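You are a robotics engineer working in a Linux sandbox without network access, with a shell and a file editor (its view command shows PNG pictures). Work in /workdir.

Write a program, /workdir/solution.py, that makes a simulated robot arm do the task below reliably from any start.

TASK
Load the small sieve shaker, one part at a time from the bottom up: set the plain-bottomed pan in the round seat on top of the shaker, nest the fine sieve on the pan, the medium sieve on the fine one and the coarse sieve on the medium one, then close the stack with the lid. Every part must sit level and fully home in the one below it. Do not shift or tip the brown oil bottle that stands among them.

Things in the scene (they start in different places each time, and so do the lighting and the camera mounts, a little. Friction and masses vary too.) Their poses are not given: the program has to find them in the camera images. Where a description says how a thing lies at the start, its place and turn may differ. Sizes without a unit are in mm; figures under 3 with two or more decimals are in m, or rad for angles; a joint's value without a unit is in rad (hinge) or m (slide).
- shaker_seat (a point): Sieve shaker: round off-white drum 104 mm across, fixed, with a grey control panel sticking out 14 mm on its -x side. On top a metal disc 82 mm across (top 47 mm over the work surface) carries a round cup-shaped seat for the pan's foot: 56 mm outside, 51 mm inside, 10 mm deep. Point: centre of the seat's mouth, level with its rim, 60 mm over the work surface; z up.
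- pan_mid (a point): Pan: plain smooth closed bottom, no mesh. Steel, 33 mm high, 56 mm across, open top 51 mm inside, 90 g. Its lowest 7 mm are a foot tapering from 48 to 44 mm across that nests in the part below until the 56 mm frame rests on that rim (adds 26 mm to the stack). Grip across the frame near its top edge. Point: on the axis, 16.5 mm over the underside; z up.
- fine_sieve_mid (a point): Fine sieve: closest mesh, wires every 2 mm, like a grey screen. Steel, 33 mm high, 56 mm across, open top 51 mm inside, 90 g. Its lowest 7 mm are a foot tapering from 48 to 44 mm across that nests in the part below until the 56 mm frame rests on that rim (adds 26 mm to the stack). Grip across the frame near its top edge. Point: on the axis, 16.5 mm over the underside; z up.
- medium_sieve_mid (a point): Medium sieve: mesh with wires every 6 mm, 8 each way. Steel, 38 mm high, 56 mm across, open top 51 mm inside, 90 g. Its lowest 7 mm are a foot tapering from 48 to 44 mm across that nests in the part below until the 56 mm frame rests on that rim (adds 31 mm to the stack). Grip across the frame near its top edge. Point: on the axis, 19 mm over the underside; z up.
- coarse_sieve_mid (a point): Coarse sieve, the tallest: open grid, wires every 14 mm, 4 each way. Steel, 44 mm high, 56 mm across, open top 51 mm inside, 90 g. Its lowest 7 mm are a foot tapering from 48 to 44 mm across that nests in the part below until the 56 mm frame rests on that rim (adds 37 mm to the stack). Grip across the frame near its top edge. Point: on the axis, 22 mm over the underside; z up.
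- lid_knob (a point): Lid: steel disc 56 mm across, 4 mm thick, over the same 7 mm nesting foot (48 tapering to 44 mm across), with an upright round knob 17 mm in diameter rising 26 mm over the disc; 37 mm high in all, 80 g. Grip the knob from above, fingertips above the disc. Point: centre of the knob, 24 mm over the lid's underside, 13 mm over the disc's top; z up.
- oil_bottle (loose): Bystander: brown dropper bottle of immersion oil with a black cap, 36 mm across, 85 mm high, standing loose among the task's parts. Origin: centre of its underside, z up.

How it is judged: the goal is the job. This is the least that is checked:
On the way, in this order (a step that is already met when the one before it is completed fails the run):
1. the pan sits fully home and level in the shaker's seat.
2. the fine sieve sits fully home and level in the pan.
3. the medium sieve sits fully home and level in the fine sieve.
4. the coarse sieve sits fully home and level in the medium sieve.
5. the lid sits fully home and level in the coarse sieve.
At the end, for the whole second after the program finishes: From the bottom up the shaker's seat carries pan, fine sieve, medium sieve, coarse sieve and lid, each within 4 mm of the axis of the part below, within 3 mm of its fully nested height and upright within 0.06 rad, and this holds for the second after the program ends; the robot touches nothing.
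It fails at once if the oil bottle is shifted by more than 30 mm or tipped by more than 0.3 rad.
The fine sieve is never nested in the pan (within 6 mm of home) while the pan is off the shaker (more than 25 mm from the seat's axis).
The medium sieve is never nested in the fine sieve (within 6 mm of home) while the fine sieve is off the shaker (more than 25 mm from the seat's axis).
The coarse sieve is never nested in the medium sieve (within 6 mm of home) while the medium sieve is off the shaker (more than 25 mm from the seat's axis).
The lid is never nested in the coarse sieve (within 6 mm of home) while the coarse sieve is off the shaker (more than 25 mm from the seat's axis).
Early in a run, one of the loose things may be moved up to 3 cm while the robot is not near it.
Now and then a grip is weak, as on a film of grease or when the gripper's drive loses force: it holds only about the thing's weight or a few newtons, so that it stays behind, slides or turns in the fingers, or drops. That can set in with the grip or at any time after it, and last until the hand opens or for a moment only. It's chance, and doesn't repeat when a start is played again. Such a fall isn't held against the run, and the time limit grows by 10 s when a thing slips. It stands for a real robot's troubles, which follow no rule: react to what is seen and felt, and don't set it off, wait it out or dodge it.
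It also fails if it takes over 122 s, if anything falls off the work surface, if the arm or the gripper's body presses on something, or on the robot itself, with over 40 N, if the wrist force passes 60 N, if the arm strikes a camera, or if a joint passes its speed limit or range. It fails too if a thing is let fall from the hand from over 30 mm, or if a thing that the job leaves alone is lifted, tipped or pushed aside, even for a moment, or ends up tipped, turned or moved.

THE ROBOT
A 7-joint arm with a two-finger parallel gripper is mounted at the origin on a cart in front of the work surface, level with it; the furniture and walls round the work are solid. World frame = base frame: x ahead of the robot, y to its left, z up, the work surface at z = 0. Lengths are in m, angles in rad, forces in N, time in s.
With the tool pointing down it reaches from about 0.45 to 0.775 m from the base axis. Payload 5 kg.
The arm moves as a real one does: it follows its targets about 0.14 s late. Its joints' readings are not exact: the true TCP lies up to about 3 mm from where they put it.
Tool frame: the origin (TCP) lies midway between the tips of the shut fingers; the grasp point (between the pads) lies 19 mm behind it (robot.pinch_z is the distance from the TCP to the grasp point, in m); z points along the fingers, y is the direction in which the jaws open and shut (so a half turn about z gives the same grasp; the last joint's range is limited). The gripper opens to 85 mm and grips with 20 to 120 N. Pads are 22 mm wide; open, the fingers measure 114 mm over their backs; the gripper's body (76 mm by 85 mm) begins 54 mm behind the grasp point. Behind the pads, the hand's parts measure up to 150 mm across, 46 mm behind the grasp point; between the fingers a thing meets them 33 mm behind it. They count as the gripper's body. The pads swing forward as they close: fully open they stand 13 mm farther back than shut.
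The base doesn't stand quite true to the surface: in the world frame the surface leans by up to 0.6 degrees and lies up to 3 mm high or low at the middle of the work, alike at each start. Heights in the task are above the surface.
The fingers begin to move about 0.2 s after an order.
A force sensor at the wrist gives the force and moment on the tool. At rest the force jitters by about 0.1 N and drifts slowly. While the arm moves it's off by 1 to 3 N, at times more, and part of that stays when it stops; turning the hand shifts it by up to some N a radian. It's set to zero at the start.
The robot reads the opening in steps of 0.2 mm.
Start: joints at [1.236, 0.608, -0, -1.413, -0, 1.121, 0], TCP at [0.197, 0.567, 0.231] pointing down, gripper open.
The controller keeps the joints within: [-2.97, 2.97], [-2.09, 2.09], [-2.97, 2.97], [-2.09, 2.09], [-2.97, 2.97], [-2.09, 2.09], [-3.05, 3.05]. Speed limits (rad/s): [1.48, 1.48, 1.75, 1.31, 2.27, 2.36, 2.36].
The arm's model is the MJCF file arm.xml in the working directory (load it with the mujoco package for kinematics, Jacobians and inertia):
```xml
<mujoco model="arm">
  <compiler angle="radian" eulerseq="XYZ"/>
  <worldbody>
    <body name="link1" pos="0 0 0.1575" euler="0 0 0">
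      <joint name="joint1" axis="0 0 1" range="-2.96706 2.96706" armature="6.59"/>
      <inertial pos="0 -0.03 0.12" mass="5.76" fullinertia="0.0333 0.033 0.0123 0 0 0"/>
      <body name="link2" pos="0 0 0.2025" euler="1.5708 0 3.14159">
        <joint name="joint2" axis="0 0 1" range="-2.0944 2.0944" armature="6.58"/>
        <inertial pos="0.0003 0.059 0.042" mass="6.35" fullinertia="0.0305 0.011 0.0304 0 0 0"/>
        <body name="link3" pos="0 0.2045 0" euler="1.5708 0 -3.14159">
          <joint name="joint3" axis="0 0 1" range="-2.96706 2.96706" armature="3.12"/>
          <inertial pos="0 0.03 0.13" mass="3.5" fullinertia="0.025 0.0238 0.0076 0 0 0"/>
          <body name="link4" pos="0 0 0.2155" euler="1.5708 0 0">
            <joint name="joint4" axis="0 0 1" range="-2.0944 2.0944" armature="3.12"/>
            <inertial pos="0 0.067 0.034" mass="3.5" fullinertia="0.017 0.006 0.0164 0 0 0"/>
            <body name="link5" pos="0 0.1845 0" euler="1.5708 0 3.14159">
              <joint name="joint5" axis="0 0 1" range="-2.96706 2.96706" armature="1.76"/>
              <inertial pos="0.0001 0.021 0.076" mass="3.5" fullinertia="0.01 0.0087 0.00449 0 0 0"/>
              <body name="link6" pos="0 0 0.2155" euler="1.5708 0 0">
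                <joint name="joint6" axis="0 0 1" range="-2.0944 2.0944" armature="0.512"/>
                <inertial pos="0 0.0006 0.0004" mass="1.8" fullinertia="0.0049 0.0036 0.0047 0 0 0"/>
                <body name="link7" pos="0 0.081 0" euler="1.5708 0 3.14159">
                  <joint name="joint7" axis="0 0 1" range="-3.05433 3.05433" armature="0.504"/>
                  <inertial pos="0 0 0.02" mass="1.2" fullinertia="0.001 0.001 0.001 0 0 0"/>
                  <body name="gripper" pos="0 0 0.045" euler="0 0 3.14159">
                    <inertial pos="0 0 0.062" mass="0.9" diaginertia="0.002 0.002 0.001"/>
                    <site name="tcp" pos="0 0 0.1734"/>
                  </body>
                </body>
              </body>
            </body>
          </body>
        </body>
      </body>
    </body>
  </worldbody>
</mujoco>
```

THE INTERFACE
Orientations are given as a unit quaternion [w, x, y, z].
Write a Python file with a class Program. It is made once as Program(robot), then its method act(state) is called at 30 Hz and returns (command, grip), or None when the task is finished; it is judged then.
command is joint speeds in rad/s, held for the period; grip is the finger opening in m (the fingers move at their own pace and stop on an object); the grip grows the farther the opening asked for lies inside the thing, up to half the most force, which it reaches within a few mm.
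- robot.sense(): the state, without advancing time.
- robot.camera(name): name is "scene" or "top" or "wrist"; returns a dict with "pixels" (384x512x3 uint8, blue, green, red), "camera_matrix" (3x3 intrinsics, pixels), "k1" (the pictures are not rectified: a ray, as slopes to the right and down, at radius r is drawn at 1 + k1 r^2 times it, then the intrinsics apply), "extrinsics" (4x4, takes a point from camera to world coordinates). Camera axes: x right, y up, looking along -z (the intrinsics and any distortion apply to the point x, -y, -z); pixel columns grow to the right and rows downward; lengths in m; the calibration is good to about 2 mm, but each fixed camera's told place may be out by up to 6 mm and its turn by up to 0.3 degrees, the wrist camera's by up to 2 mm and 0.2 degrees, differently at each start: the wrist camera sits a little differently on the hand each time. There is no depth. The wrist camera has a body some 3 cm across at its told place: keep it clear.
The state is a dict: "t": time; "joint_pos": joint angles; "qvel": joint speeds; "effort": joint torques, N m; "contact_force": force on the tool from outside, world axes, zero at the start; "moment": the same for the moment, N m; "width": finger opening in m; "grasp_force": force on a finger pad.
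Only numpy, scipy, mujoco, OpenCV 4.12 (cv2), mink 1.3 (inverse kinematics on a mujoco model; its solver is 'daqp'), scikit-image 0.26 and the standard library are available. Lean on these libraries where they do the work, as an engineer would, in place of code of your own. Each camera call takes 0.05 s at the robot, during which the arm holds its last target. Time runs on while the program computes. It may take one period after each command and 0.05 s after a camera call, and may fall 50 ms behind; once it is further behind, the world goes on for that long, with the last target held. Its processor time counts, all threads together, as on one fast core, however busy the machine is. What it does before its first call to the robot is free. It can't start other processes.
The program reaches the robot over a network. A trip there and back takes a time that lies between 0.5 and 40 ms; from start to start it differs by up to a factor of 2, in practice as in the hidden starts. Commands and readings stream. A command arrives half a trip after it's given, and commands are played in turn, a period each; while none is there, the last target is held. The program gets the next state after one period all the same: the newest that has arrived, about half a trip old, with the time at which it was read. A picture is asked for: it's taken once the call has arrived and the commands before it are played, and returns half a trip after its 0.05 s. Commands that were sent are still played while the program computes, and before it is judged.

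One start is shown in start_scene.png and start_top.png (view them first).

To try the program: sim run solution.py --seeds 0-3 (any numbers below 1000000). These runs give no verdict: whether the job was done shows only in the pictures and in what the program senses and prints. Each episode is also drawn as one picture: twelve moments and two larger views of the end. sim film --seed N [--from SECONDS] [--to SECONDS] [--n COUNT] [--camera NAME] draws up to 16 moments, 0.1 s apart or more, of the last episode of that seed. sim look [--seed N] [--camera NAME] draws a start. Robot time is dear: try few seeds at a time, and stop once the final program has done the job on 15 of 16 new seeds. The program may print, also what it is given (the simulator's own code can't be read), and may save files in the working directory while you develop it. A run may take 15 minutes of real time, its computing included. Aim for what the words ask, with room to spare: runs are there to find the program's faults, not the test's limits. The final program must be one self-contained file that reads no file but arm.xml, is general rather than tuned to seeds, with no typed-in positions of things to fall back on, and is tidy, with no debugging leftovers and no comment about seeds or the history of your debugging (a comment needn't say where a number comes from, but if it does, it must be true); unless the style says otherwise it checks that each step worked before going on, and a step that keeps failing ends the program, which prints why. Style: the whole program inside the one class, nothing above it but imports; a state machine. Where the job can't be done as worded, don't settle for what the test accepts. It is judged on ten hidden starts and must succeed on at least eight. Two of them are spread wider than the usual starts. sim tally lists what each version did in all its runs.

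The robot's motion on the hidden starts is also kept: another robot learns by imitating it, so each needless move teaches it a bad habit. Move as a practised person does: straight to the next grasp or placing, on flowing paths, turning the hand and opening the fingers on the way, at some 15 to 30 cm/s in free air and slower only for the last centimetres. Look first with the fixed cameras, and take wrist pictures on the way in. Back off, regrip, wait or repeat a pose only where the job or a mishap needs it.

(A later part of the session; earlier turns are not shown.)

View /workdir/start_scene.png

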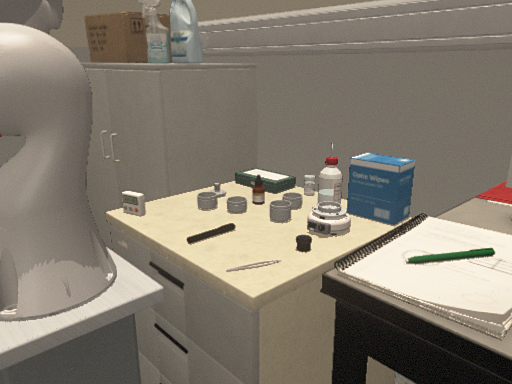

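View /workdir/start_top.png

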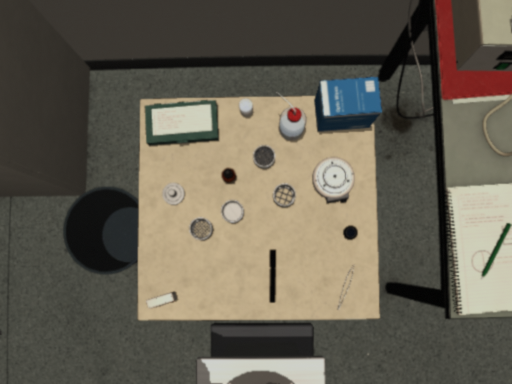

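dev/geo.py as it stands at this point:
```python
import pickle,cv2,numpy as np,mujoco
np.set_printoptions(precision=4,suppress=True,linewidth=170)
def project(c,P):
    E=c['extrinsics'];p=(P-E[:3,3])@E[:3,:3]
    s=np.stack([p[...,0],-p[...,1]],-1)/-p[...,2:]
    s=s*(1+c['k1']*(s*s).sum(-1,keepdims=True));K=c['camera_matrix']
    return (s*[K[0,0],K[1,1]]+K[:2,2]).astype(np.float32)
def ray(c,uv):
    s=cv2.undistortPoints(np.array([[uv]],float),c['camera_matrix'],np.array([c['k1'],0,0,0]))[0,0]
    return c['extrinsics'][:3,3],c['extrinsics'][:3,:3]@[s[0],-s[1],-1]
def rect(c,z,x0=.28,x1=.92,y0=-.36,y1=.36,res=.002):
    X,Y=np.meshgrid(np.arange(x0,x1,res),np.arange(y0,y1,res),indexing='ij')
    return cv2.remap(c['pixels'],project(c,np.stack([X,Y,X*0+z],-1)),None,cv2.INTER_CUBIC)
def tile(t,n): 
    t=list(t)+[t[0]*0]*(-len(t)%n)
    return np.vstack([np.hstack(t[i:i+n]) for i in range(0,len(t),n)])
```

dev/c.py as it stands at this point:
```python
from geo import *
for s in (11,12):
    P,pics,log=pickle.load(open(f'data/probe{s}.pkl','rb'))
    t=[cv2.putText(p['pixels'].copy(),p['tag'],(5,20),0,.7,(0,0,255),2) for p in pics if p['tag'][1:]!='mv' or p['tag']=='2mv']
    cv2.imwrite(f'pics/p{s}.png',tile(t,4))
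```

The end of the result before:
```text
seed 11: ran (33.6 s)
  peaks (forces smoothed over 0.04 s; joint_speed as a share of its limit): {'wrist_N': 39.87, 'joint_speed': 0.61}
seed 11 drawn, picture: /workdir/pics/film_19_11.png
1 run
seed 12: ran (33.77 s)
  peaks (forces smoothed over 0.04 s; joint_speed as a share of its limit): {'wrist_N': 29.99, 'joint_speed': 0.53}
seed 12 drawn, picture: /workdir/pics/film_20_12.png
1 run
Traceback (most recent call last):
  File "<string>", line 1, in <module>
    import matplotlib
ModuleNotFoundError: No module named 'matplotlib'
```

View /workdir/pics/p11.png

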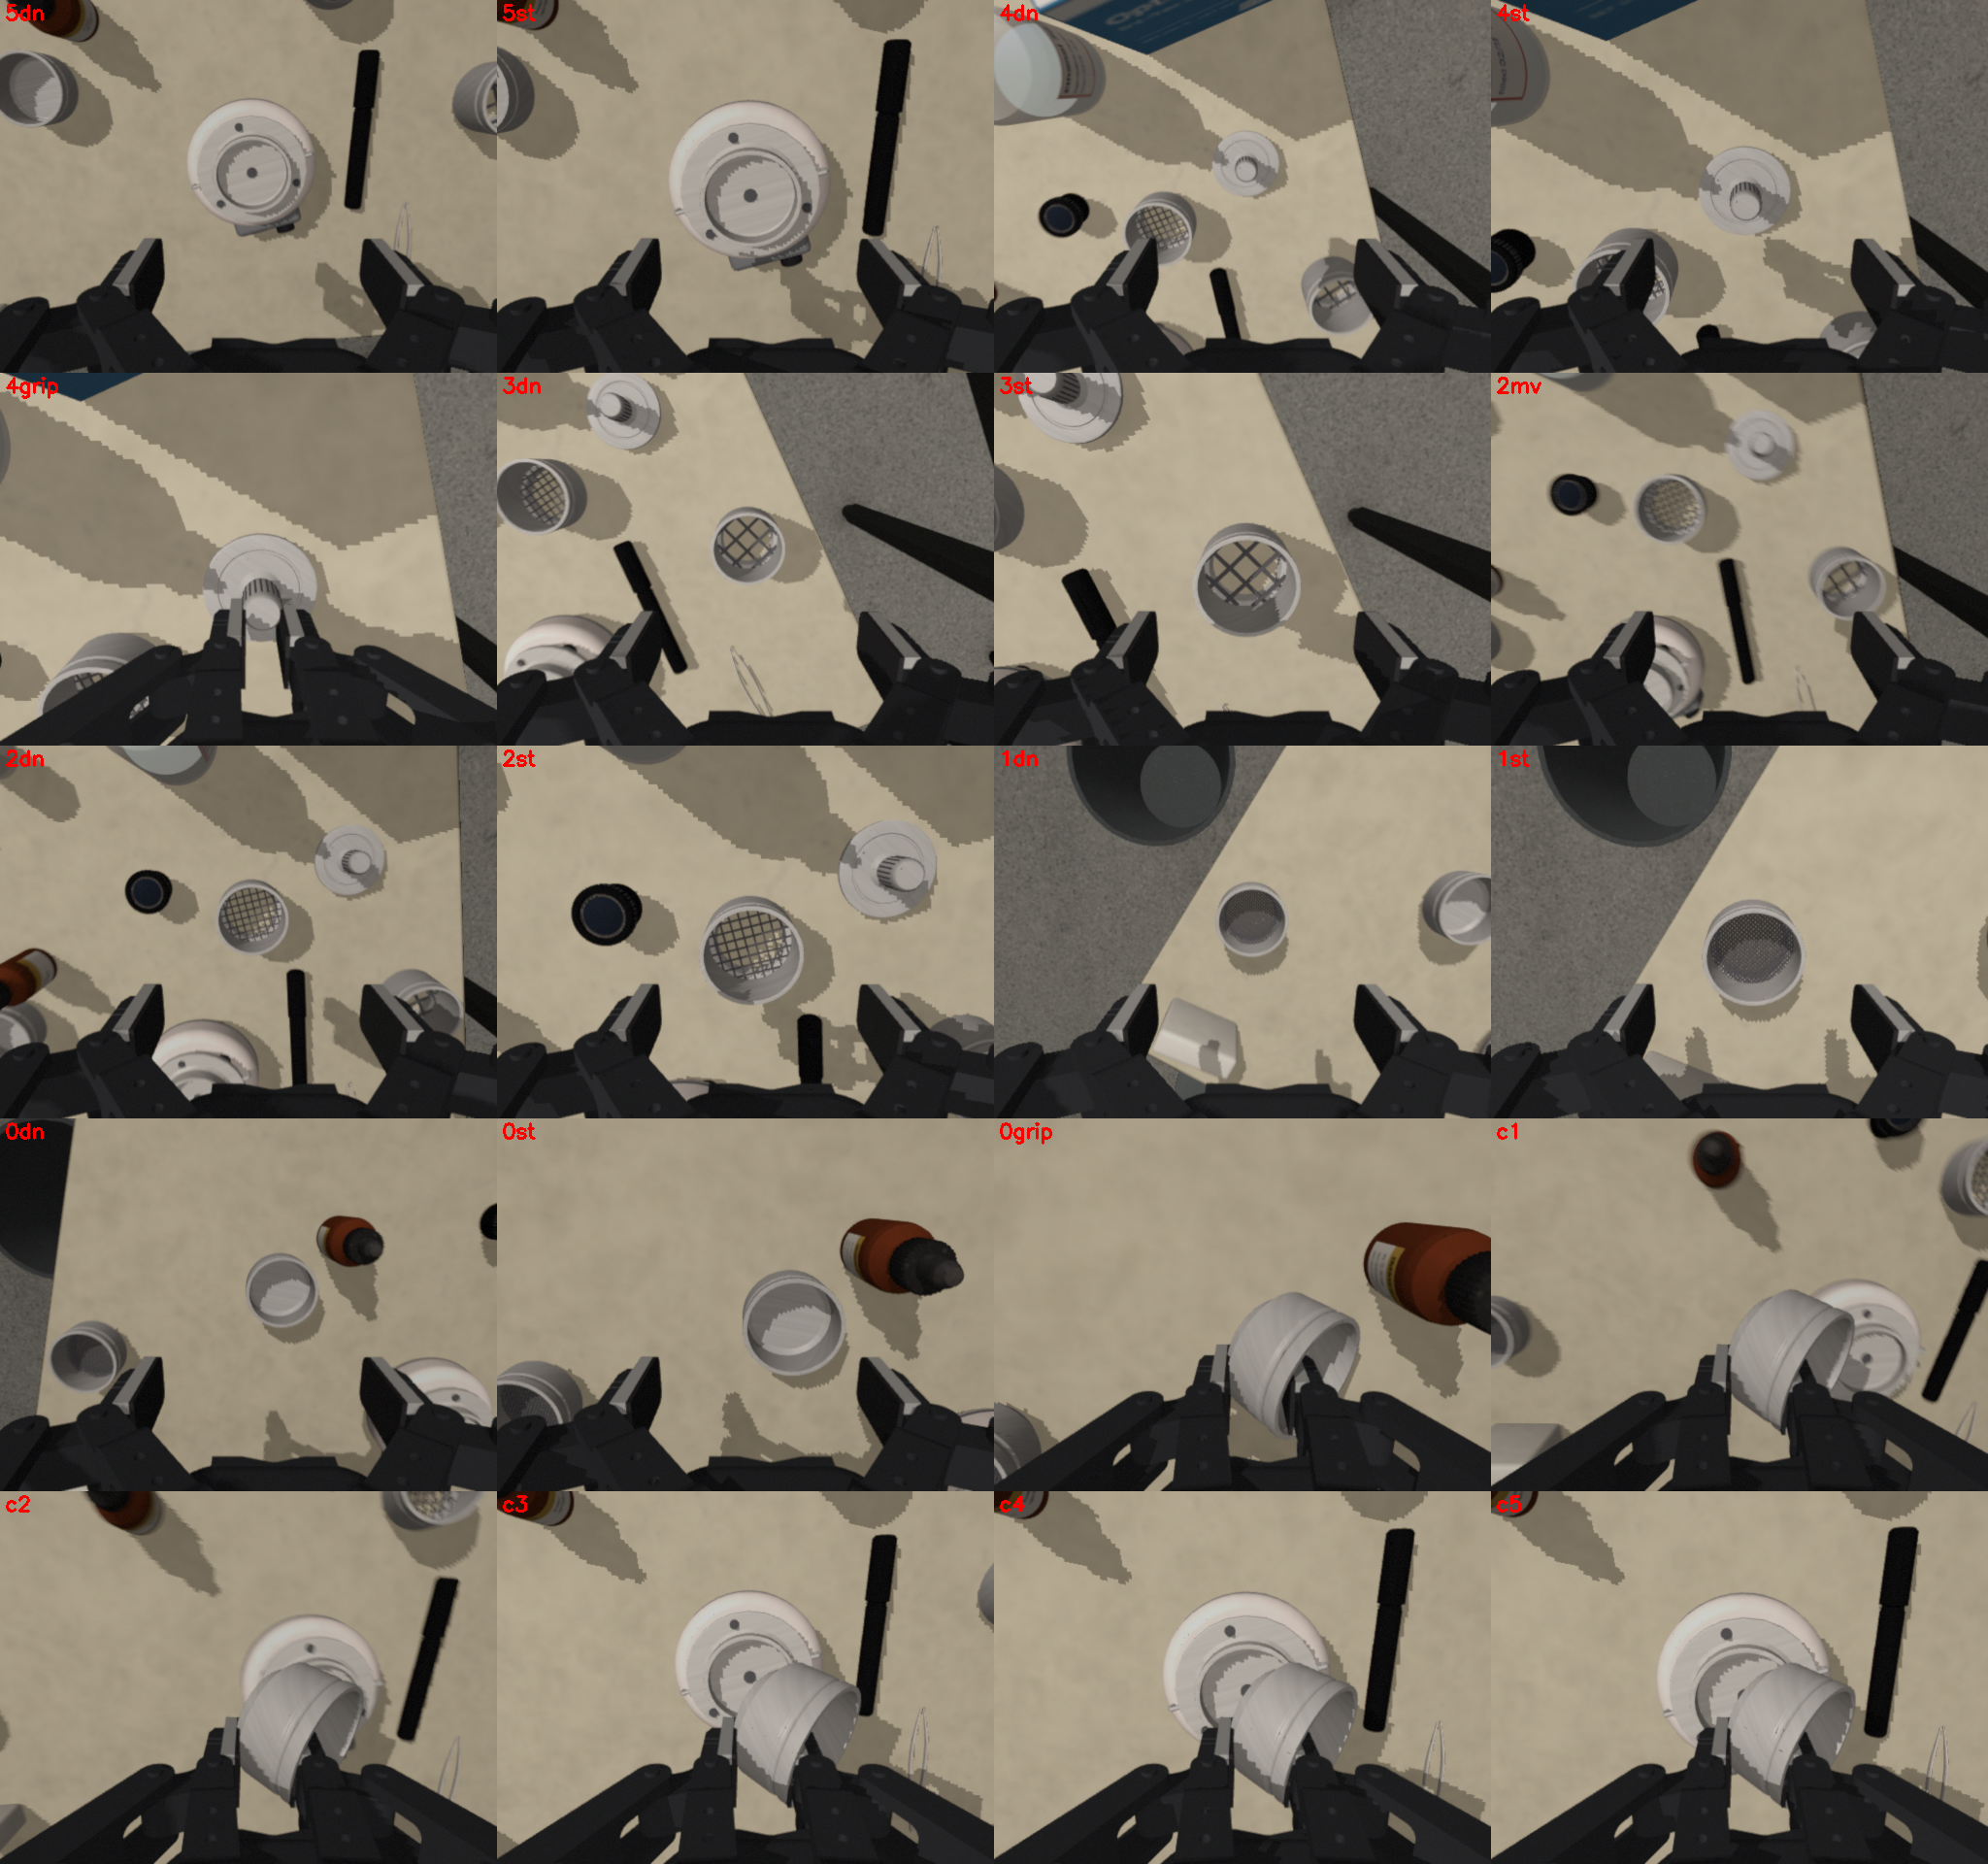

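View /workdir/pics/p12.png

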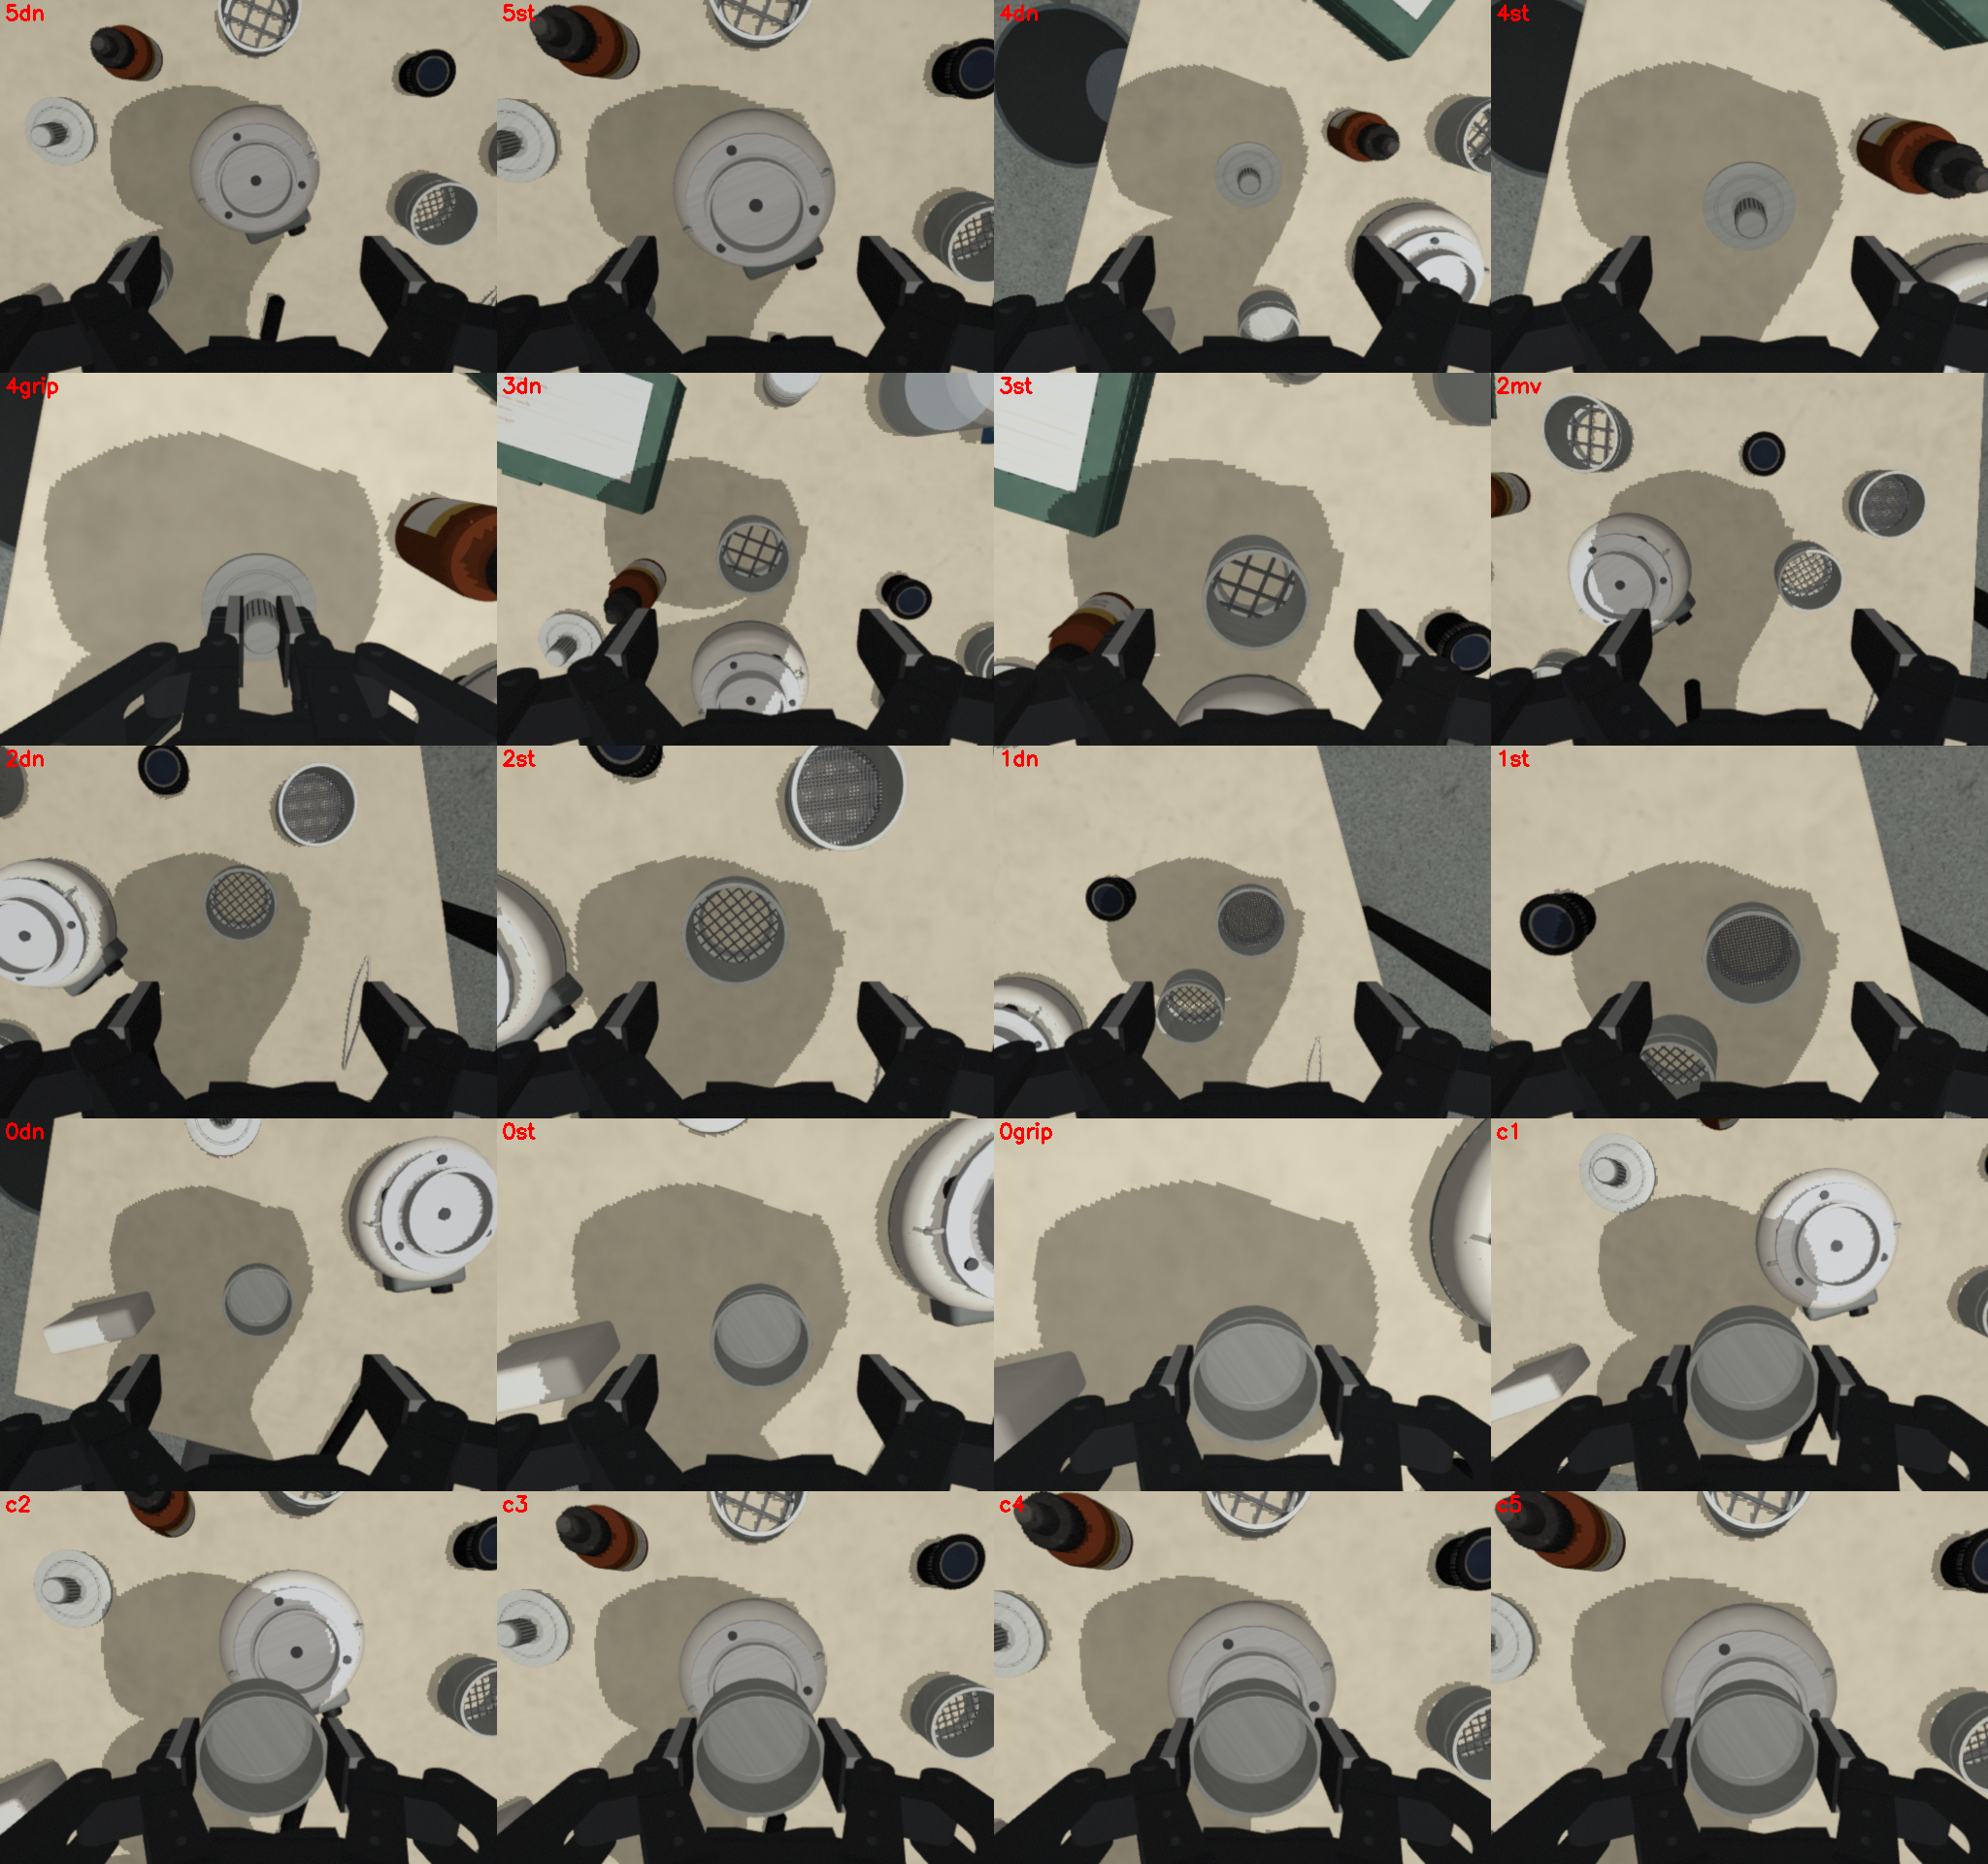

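```bash
cd /workdir; cat > dev/c.py <<'E'
from geo import *
t=[]
for s,tags in ((11,('5st','4st','4grip','2st')),(12,('5st','4st','4grip','0st','c1','c2','c3','3st'))):
    P,pics,log=pickle.load(open(f'data/probe{s}.pkl','rb'))
    for p in pics:
        if p['tag'] in tags:
            y=130+40*(p['tag'] in('4grip','c1'))
            t.append(cv2.resize(p['pixels'][y:y+166,185:351],None,fx=3,fy=3,interpolation=cv2.INTER_CUBIC))
cv2.imwrite('pics/a.png',tile(t,4))
L=log.copy();L[:,1:7]*=1e3;L[:,[10,12]]*=1e3;np.set_printoptions(precision=2,threshold=99999)
print(L[-62::2]);i=np.where(np.diff(L[:,12])<0)[0]
print(L[i[0]-6:i[0]+56:2]);print(L[i[1]:i[1]+110:3])
print([(p['tag'],round(p['st2']['t']-p['st']['t'],3)) for p in pics],pics[0].keys())
E
python dev/c.py
```

View /workdir/pics/a.png

```text
[[ 30.23 502.    24.    82.   501.92  24.    85.02  -0.41   1.18  -1.92  53.5   63.07   0.  ]
 [ 30.29 502.    24.    82.   501.89  24.    83.21  -0.16   0.48  -1.98  53.5   63.07   0.  ]
 [ 30.36 502.    24.    82.   501.91  24.    82.44   0.08   0.42  -1.31  53.5   63.07   0.  ]
 [ 30.43 502.    24.    82.   501.94  24.    82.15  -0.09   0.51  -0.95  53.5   63.07   0.  ]
 [ 30.49 502.    24.    82.   501.96  24.    82.04  -0.14   0.62  -0.79  53.5   63.07   0.  ]
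 [ 30.56 502.    24.    81.7  501.96  24.    82.    -0.11   0.57  -1.13  53.5   63.07   0.  ]
 [ 30.72 502.    24.    81.1  501.97  24.    81.98  -0.02   0.65  -0.87  53.5   63.07   0.  ]
 [ 30.78 502.    24.    80.5  501.98  24.    81.9   -0.09   0.77  -0.81  53.5   63.07   0.  ]
 [ 30.85 502.    24.    79.9  501.99  24.    81.58   0.21   1.08  -1.15  53.5   63.07   0.  ]
 [ 30.92 502.    24.    79.3  501.98  24.    81.08   0.08   0.56  -0.92  53.5   63.07   0.  ]
 [ 30.98 502.    24.    78.7  501.98  24.    80.52  -0.34   0.85  -1.08  53.5   63.07   0.  ]
 [ 31.05 502.    24.    78.1  501.97  24.    79.94  -0.26   0.54  -0.54  53.5   63.07   0.  ]
 [ 31.12 502.    24.    77.5  501.97  24.    79.34   0.16   0.78  -0.79  53.5   63.07   0.  ]
 [ 31.18 502.    24.    76.9  501.97  24.    78.74   0.23   1.23  -0.54  53.5   63.07   0.  ]
 [ 31.25 502.    24.    76.3  501.97  24.    78.14   0.34   0.91  -0.76  53.5   63.07   0.  ]
 [ 31.32 502.    24.    75.7  501.97  24.    77.54   0.05   0.95  -0.73  53.5   63.07   0.  ]
 [ 31.38 502.    24.    75.1  501.97  24.    76.94  -0.31   0.55  -0.66  53.5   63.07   0.  ]
 [ 31.45 502.    24.    74.5  501.97  24.    76.34  -0.27   0.68  -0.41  53.5   63.07   0.  ]
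 [ 31.52 502.    24.    73.9  501.97  24.    75.74  -0.12   0.59  -0.7   53.5   63.07   0.  ]
 [ 31.58 502.    24.    73.3  501.97  24.    75.14  -0.57   0.32  -0.34  53.5   63.07   0.  ]
 [ 31.65 502.    24.    72.7  501.97  24.    74.54   0.11   0.22  -0.47  53.5   63.07   0.  ]
 [ 31.72 502.    24.    72.1  501.97  24.    73.94   0.04   0.41  -0.86  53.5   63.07   0.  ]
 [ 31.78 502.    24.    72.1  502.13  24.    73.45   1.29   0.11   9.19  53.5   64.1    0.  ]
 [ 31.85 502.    24.    72.1  502.44  24.01  73.1    1.62   0.35  18.13  53.5   65.04   0.  ]
 [ 31.92 502.    24.    72.1  502.66  24.02  72.89   1.59  -0.2   22.79  53.5   65.48   0.  ]
 [ 31.98 502.    24.    72.1  502.74  24.02  72.81   1.46   0.05  24.26  53.5   65.63   0.  ]
 [ 32.05 502.    24.    72.1  502.78  24.02  72.78   1.34  -0.    25.06  53.5   65.69   0.  ]
 [ 32.12 502.    24.    72.1  502.79  24.02  72.77   1.37   0.24  25.14  53.5   65.7    0.  ]
 [ 32.18 502.    24.    72.1  502.79  24.02  72.76   1.42   0.14  25.07  53.5   65.71   0.  ]
 [ 32.25 502.    24.    72.1  502.8   24.02  72.76   1.45   0.14  25.15  53.5   65.72   0.  ]
 [ 32.32 502.    24.    72.1  502.8   24.02  72.76   1.29   0.03  25.2   53.5   65.72   0.  ]]
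[[  8.22 528.   186.    24.56 528.05 186.02  39.49   0.17   2.14  -0.14  84.96   0.    85.  ]
 [  8.28 528.   186.    21.11 528.03 186.01  34.45   0.42  -0.62  -0.07  84.96   0.    85.  ]
 [  8.35 528.   186.    18.83 528.01 186.    29.67   0.15   0.46  -0.21  84.96   0.    85.  ]
 [  8.42 528.   186.    18.   527.98 185.99  25.44   0.09   0.69   0.12  84.96   0.    85.  ]
 [  8.48 528.   186.    18.   527.96 185.99  22.05  -0.16   1.22  -0.39  84.96   0.     0.  ]
 [  8.55 528.   186.    18.   527.93 185.98  19.79  -0.3    0.78  -0.48  84.96   0.     0.  ]
 [  8.62 528.   186.    18.   527.93 185.98  18.68  -0.27   0.63  -0.39  84.96   0.     0.  ]
 [  8.68 528.   186.    18.   527.96 185.98  18.25  -0.39   0.76  -0.    84.96   0.     0.  ]
 [  8.75 528.   186.    18.   527.98 185.99  18.09   0.06   0.94   0.01  78.32   0.     0.  ]
 [  8.82 528.   186.    18.   527.99 186.    18.03  -0.09   0.84   0.34  69.34   0.     0.  ]
 [  8.88 528.   186.    18.   528.   186.    18.01  -0.07   0.52   0.2   59.71   0.     0.  ]
 [  8.95 528.   186.    18.   528.   186.    18.    -0.17   0.63   0.13  49.86   0.     0.  ]
 [  9.02 528.   186.    18.   528.   186.    18.    -0.08   0.72   0.39  39.59   0.     0.  ]
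 [  9.08 528.   186.    18.   528.   186.    18.     0.02   0.64   0.13  29.1    0.     0.  ]
 [  9.15 528.   186.    18.   528.   186.    18.     0.41  -1.41   0.83  18.4    0.5    0.  ]
 [  9.22 528.   186.    18.   528.14 186.03  18.19  -0.86   0.09   7.26  14.55  58.41   0.  ]
 [  9.28 528.   186.    18.   528.15 186.03  18.19  -0.94   0.03   7.5   14.55  58.42   0.  ]
 [  9.35 528.   186.    18.   528.14 186.03  18.19  -0.83   0.06   7.48  14.55  58.42   0.  ]
 [  9.42 528.   186.    18.   528.14 186.03  18.19  -0.88  -0.02   7.48  14.55  58.42   0.  ]
 [  9.48 528.   186.    18.   528.14 186.03  18.19  -0.8    0.05   7.51  14.55  58.42   0.  ]
 [  9.55 528.   186.    18.   528.14 186.03  18.19  -0.81  -0.05   7.49  14.55  58.42  85.  ]
 [  9.71 528.   186.    18.   528.14 186.03  18.19  -0.95  -0.     7.38  14.55  58.42  85.  ]
 [  9.78 528.   186.    18.   528.14 186.03  18.19  -0.91   0.17   7.53  14.55  58.42  85.  ]
 [  9.84 528.   186.    18.   528.14 186.03  18.19  -0.88  -0.03   7.53  14.55  58.42  85.  ]
 [  9.91 528.   186.    18.   528.12 186.02  18.14  -0.55   0.35  -0.71  17.12   0.93  85.  ]
 [  9.97 528.   186.    18.   528.01 186.    18.02  -0.2    0.69   0.2   26.75   0.    85.  ]
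 [ 10.04 528.   186.    18.   528.   186.    18.    -0.13   0.54   0.43  36.59   0.    85.  ]
 [ 10.11 528.   186.    18.   528.   186.    18.    -0.21   0.6    0.41  46.65   0.    85.  ]
 [ 10.18 528.   186.    18.   528.   186.    18.    -0.07   0.67   0.42  56.5    0.    85.  ]
 [ 10.24 528.   186.    18.72 528.   186.    18.    -0.08   0.64   0.26  66.13   0.    85.  ]
 [ 10.31 528.   186.    24.1  528.   186.    18.    -0.08   0.63   0.27  75.33   0.    85.  ]]
[[ 25.34 406.   124.    14.   406.   124.    22.16   0.78  -0.06  -0.43  84.96   0.    85.  ]
 [ 25.44 406.   124.    14.   405.96 123.99  17.07  -0.48  -0.17  -0.69  84.96   0.     0.  ]
 [ 25.54 406.   124.    14.   405.93 123.98  14.77  -0.52   0.82   0.41  84.96   0.     0.  ]
 [ 25.64 406.   124.    14.   405.97 123.99  14.18   0.03   0.93   0.11  82.6    0.     0.  ]
 [ 25.74 406.   124.    14.   405.99 124.    14.04  -0.16   0.78   0.23  69.34   0.     0.  ]
 [ 25.84 406.   124.    14.   406.01 123.99  14.01  -1.16  -0.98  18.55  55.    14.93   0.  ]
 [ 25.94 406.   124.    14.   406.15 124.03  14.36  -4.46  -0.87  29.32  53.71  57.2    0.  ]
 [ 26.04 406.   124.    14.   406.15 124.03  14.36  -4.47  -0.87  29.27  53.71  57.2    0.  ]
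 [ 26.14 406.   124.    14.   406.15 124.03  14.36  -4.5   -0.9   29.36  53.71  57.21   0.  ]
 [ 26.24 406.   124.    14.   406.16 124.03  14.36  -4.42  -0.94  29.27  53.71  57.21   0.  ]
 [ 26.34 406.   124.    14.   406.16 124.03  14.36  -4.46  -0.96  29.19  53.71  57.21   0.  ]
 [ 26.44 406.   124.    14.   406.16 124.03  14.36  -4.43  -0.83  29.36  53.71  57.21   0.  ]
 [ 26.64 406.   124.    20.27 406.16 124.03  14.36  -4.48  -0.9   29.4   53.71  57.21   0.  ]
 [ 26.74 406.   124.    36.81 406.04 124.    15.08   0.02   1.28  -2.48  53.5   63.     0.  ]
 [ 26.84 406.   124.    60.2  405.81 123.95  21.94  -0.01  -0.38  -1.31  53.5   63.02   0.  ]
 [ 26.94 406.   124.    87.   405.91 123.98  37.44   0.85  -0.17  -0.57  53.5   63.02   0.  ]
 [ 27.04 406.   124.   113.8  406.14 124.05  59.59   2.84  -0.82   0.62  53.5   63.02   0.  ]
 [ 27.14 406.   124.   137.19 406.34 124.1   85.31   1.14  -0.09   0.77  53.5   63.02   0.  ]
 [ 27.24 406.   124.   153.73 406.46 124.14 111.26  -0.39   1.23   0.18  53.5   63.02   0.  ]
 [ 27.34 406.   124.   160.   406.46 124.14 134.06   0.48   0.8    0.79  53.5   63.02   0.  ]
 [ 27.44 407.22 122.73 159.36 406.39 124.12 150.29  -0.03   1.58   1.29  53.5   63.02   0.  ]
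 [ 27.54 410.66 119.14 157.57 406.45 123.88 157.44  -0.6    0.75   0.11  53.5   63.02   0.  ]
 [ 27.64 415.98 113.6  154.8  407.68 122.4  158.6   -0.91   1.15  -1.45  53.5   63.02   0.  ]
 [ 27.74 422.84 106.46 151.23 410.92 118.97 157.32  -1.34   1.2   -0.95  53.5   63.03   0.  ]
 [ 27.84 430.89  98.07 147.04 416.   113.65 154.73  -1.07   1.3   -1.33  53.5   63.06   0.  ]
 [ 27.94 439.79  88.8  142.4  422.68 106.74 151.32  -1.24   0.24   0.02  53.5   63.07   0.  ]
 [ 28.04 449.21  78.99 137.5  430.57  98.56 147.24  -1.15   1.14  -1.38  53.5   63.07   0.  ]
 [ 28.14 458.79  69.01 132.5  439.34  89.46 142.7    0.33   1.59  -0.53  53.5   63.07   0.  ]
 [ 28.24 468.21  59.2  127.6  448.63  79.79 137.86   0.28  -0.4   -1.1   53.5   63.07   0.  ]
 [ 28.44 477.11  49.93 122.96 463.36  64.18 130.11  -0.46   0.93   0.49  53.5   63.07   0.  ]
 [ 28.54 485.16  41.54 118.77 468.79  58.69 127.25  -1.76  -0.11  -0.03  53.5   63.07   0.  ]
 [ 28.64 492.02  34.4  115.2  476.63  50.58 123.26  -0.34   1.64  -2.16  53.5   63.07   0.  ]
 [ 28.83 497.34  28.86 112.43 488.32  38.16 117.09   0.25   1.04  -0.57  53.5   63.07   0.  ]
 [ 28.93 500.78  25.27 110.64 492.2   34.24 115.08  -0.71   0.74  -0.77  53.5   63.07   0.  ]
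 [ 29.03 502.    24.   110.   496.74  29.49 112.73   0.19   0.57   0.75  53.5   63.07   0.  ]
 [ 29.13 502.    24.   110.   500.02  26.   110.98   0.43   0.62  -0.26  53.5   63.07   0.  ]
 [ 29.23 502.    24.   110.   501.46  24.48 110.22  -0.18   0.6   -1.1   53.5   63.07   0.  ]]
[('5mv', 0.1), ('5dn', 0.092), ('5st', 0.092), ('4mv', 0.092), ('4dn', 0.1), ('4st', 0.1), ('4grip', 0.092), ('3mv', 0.092), ('3dn', 0.092), ('3st', 0.1), ('2mv', 0.1), ('2dn', 0.092), ('2st', 0.092), ('1mv', 0.092), ('1dn', 0.1), ('1st', 0.1), ('0mv', 0.092), ('0dn', 0.092), ('0st', 0.092), ('0grip', 0.1), ('c1', 0.1), ('c2', 0.092), ('c3', 0.092), ('c4', 0.092), ('c5', 0.1)] dict_keys(['pixels', 'camera_matrix', 'k1', 'extrinsics', 'tag', 'st', 'st2'])
```

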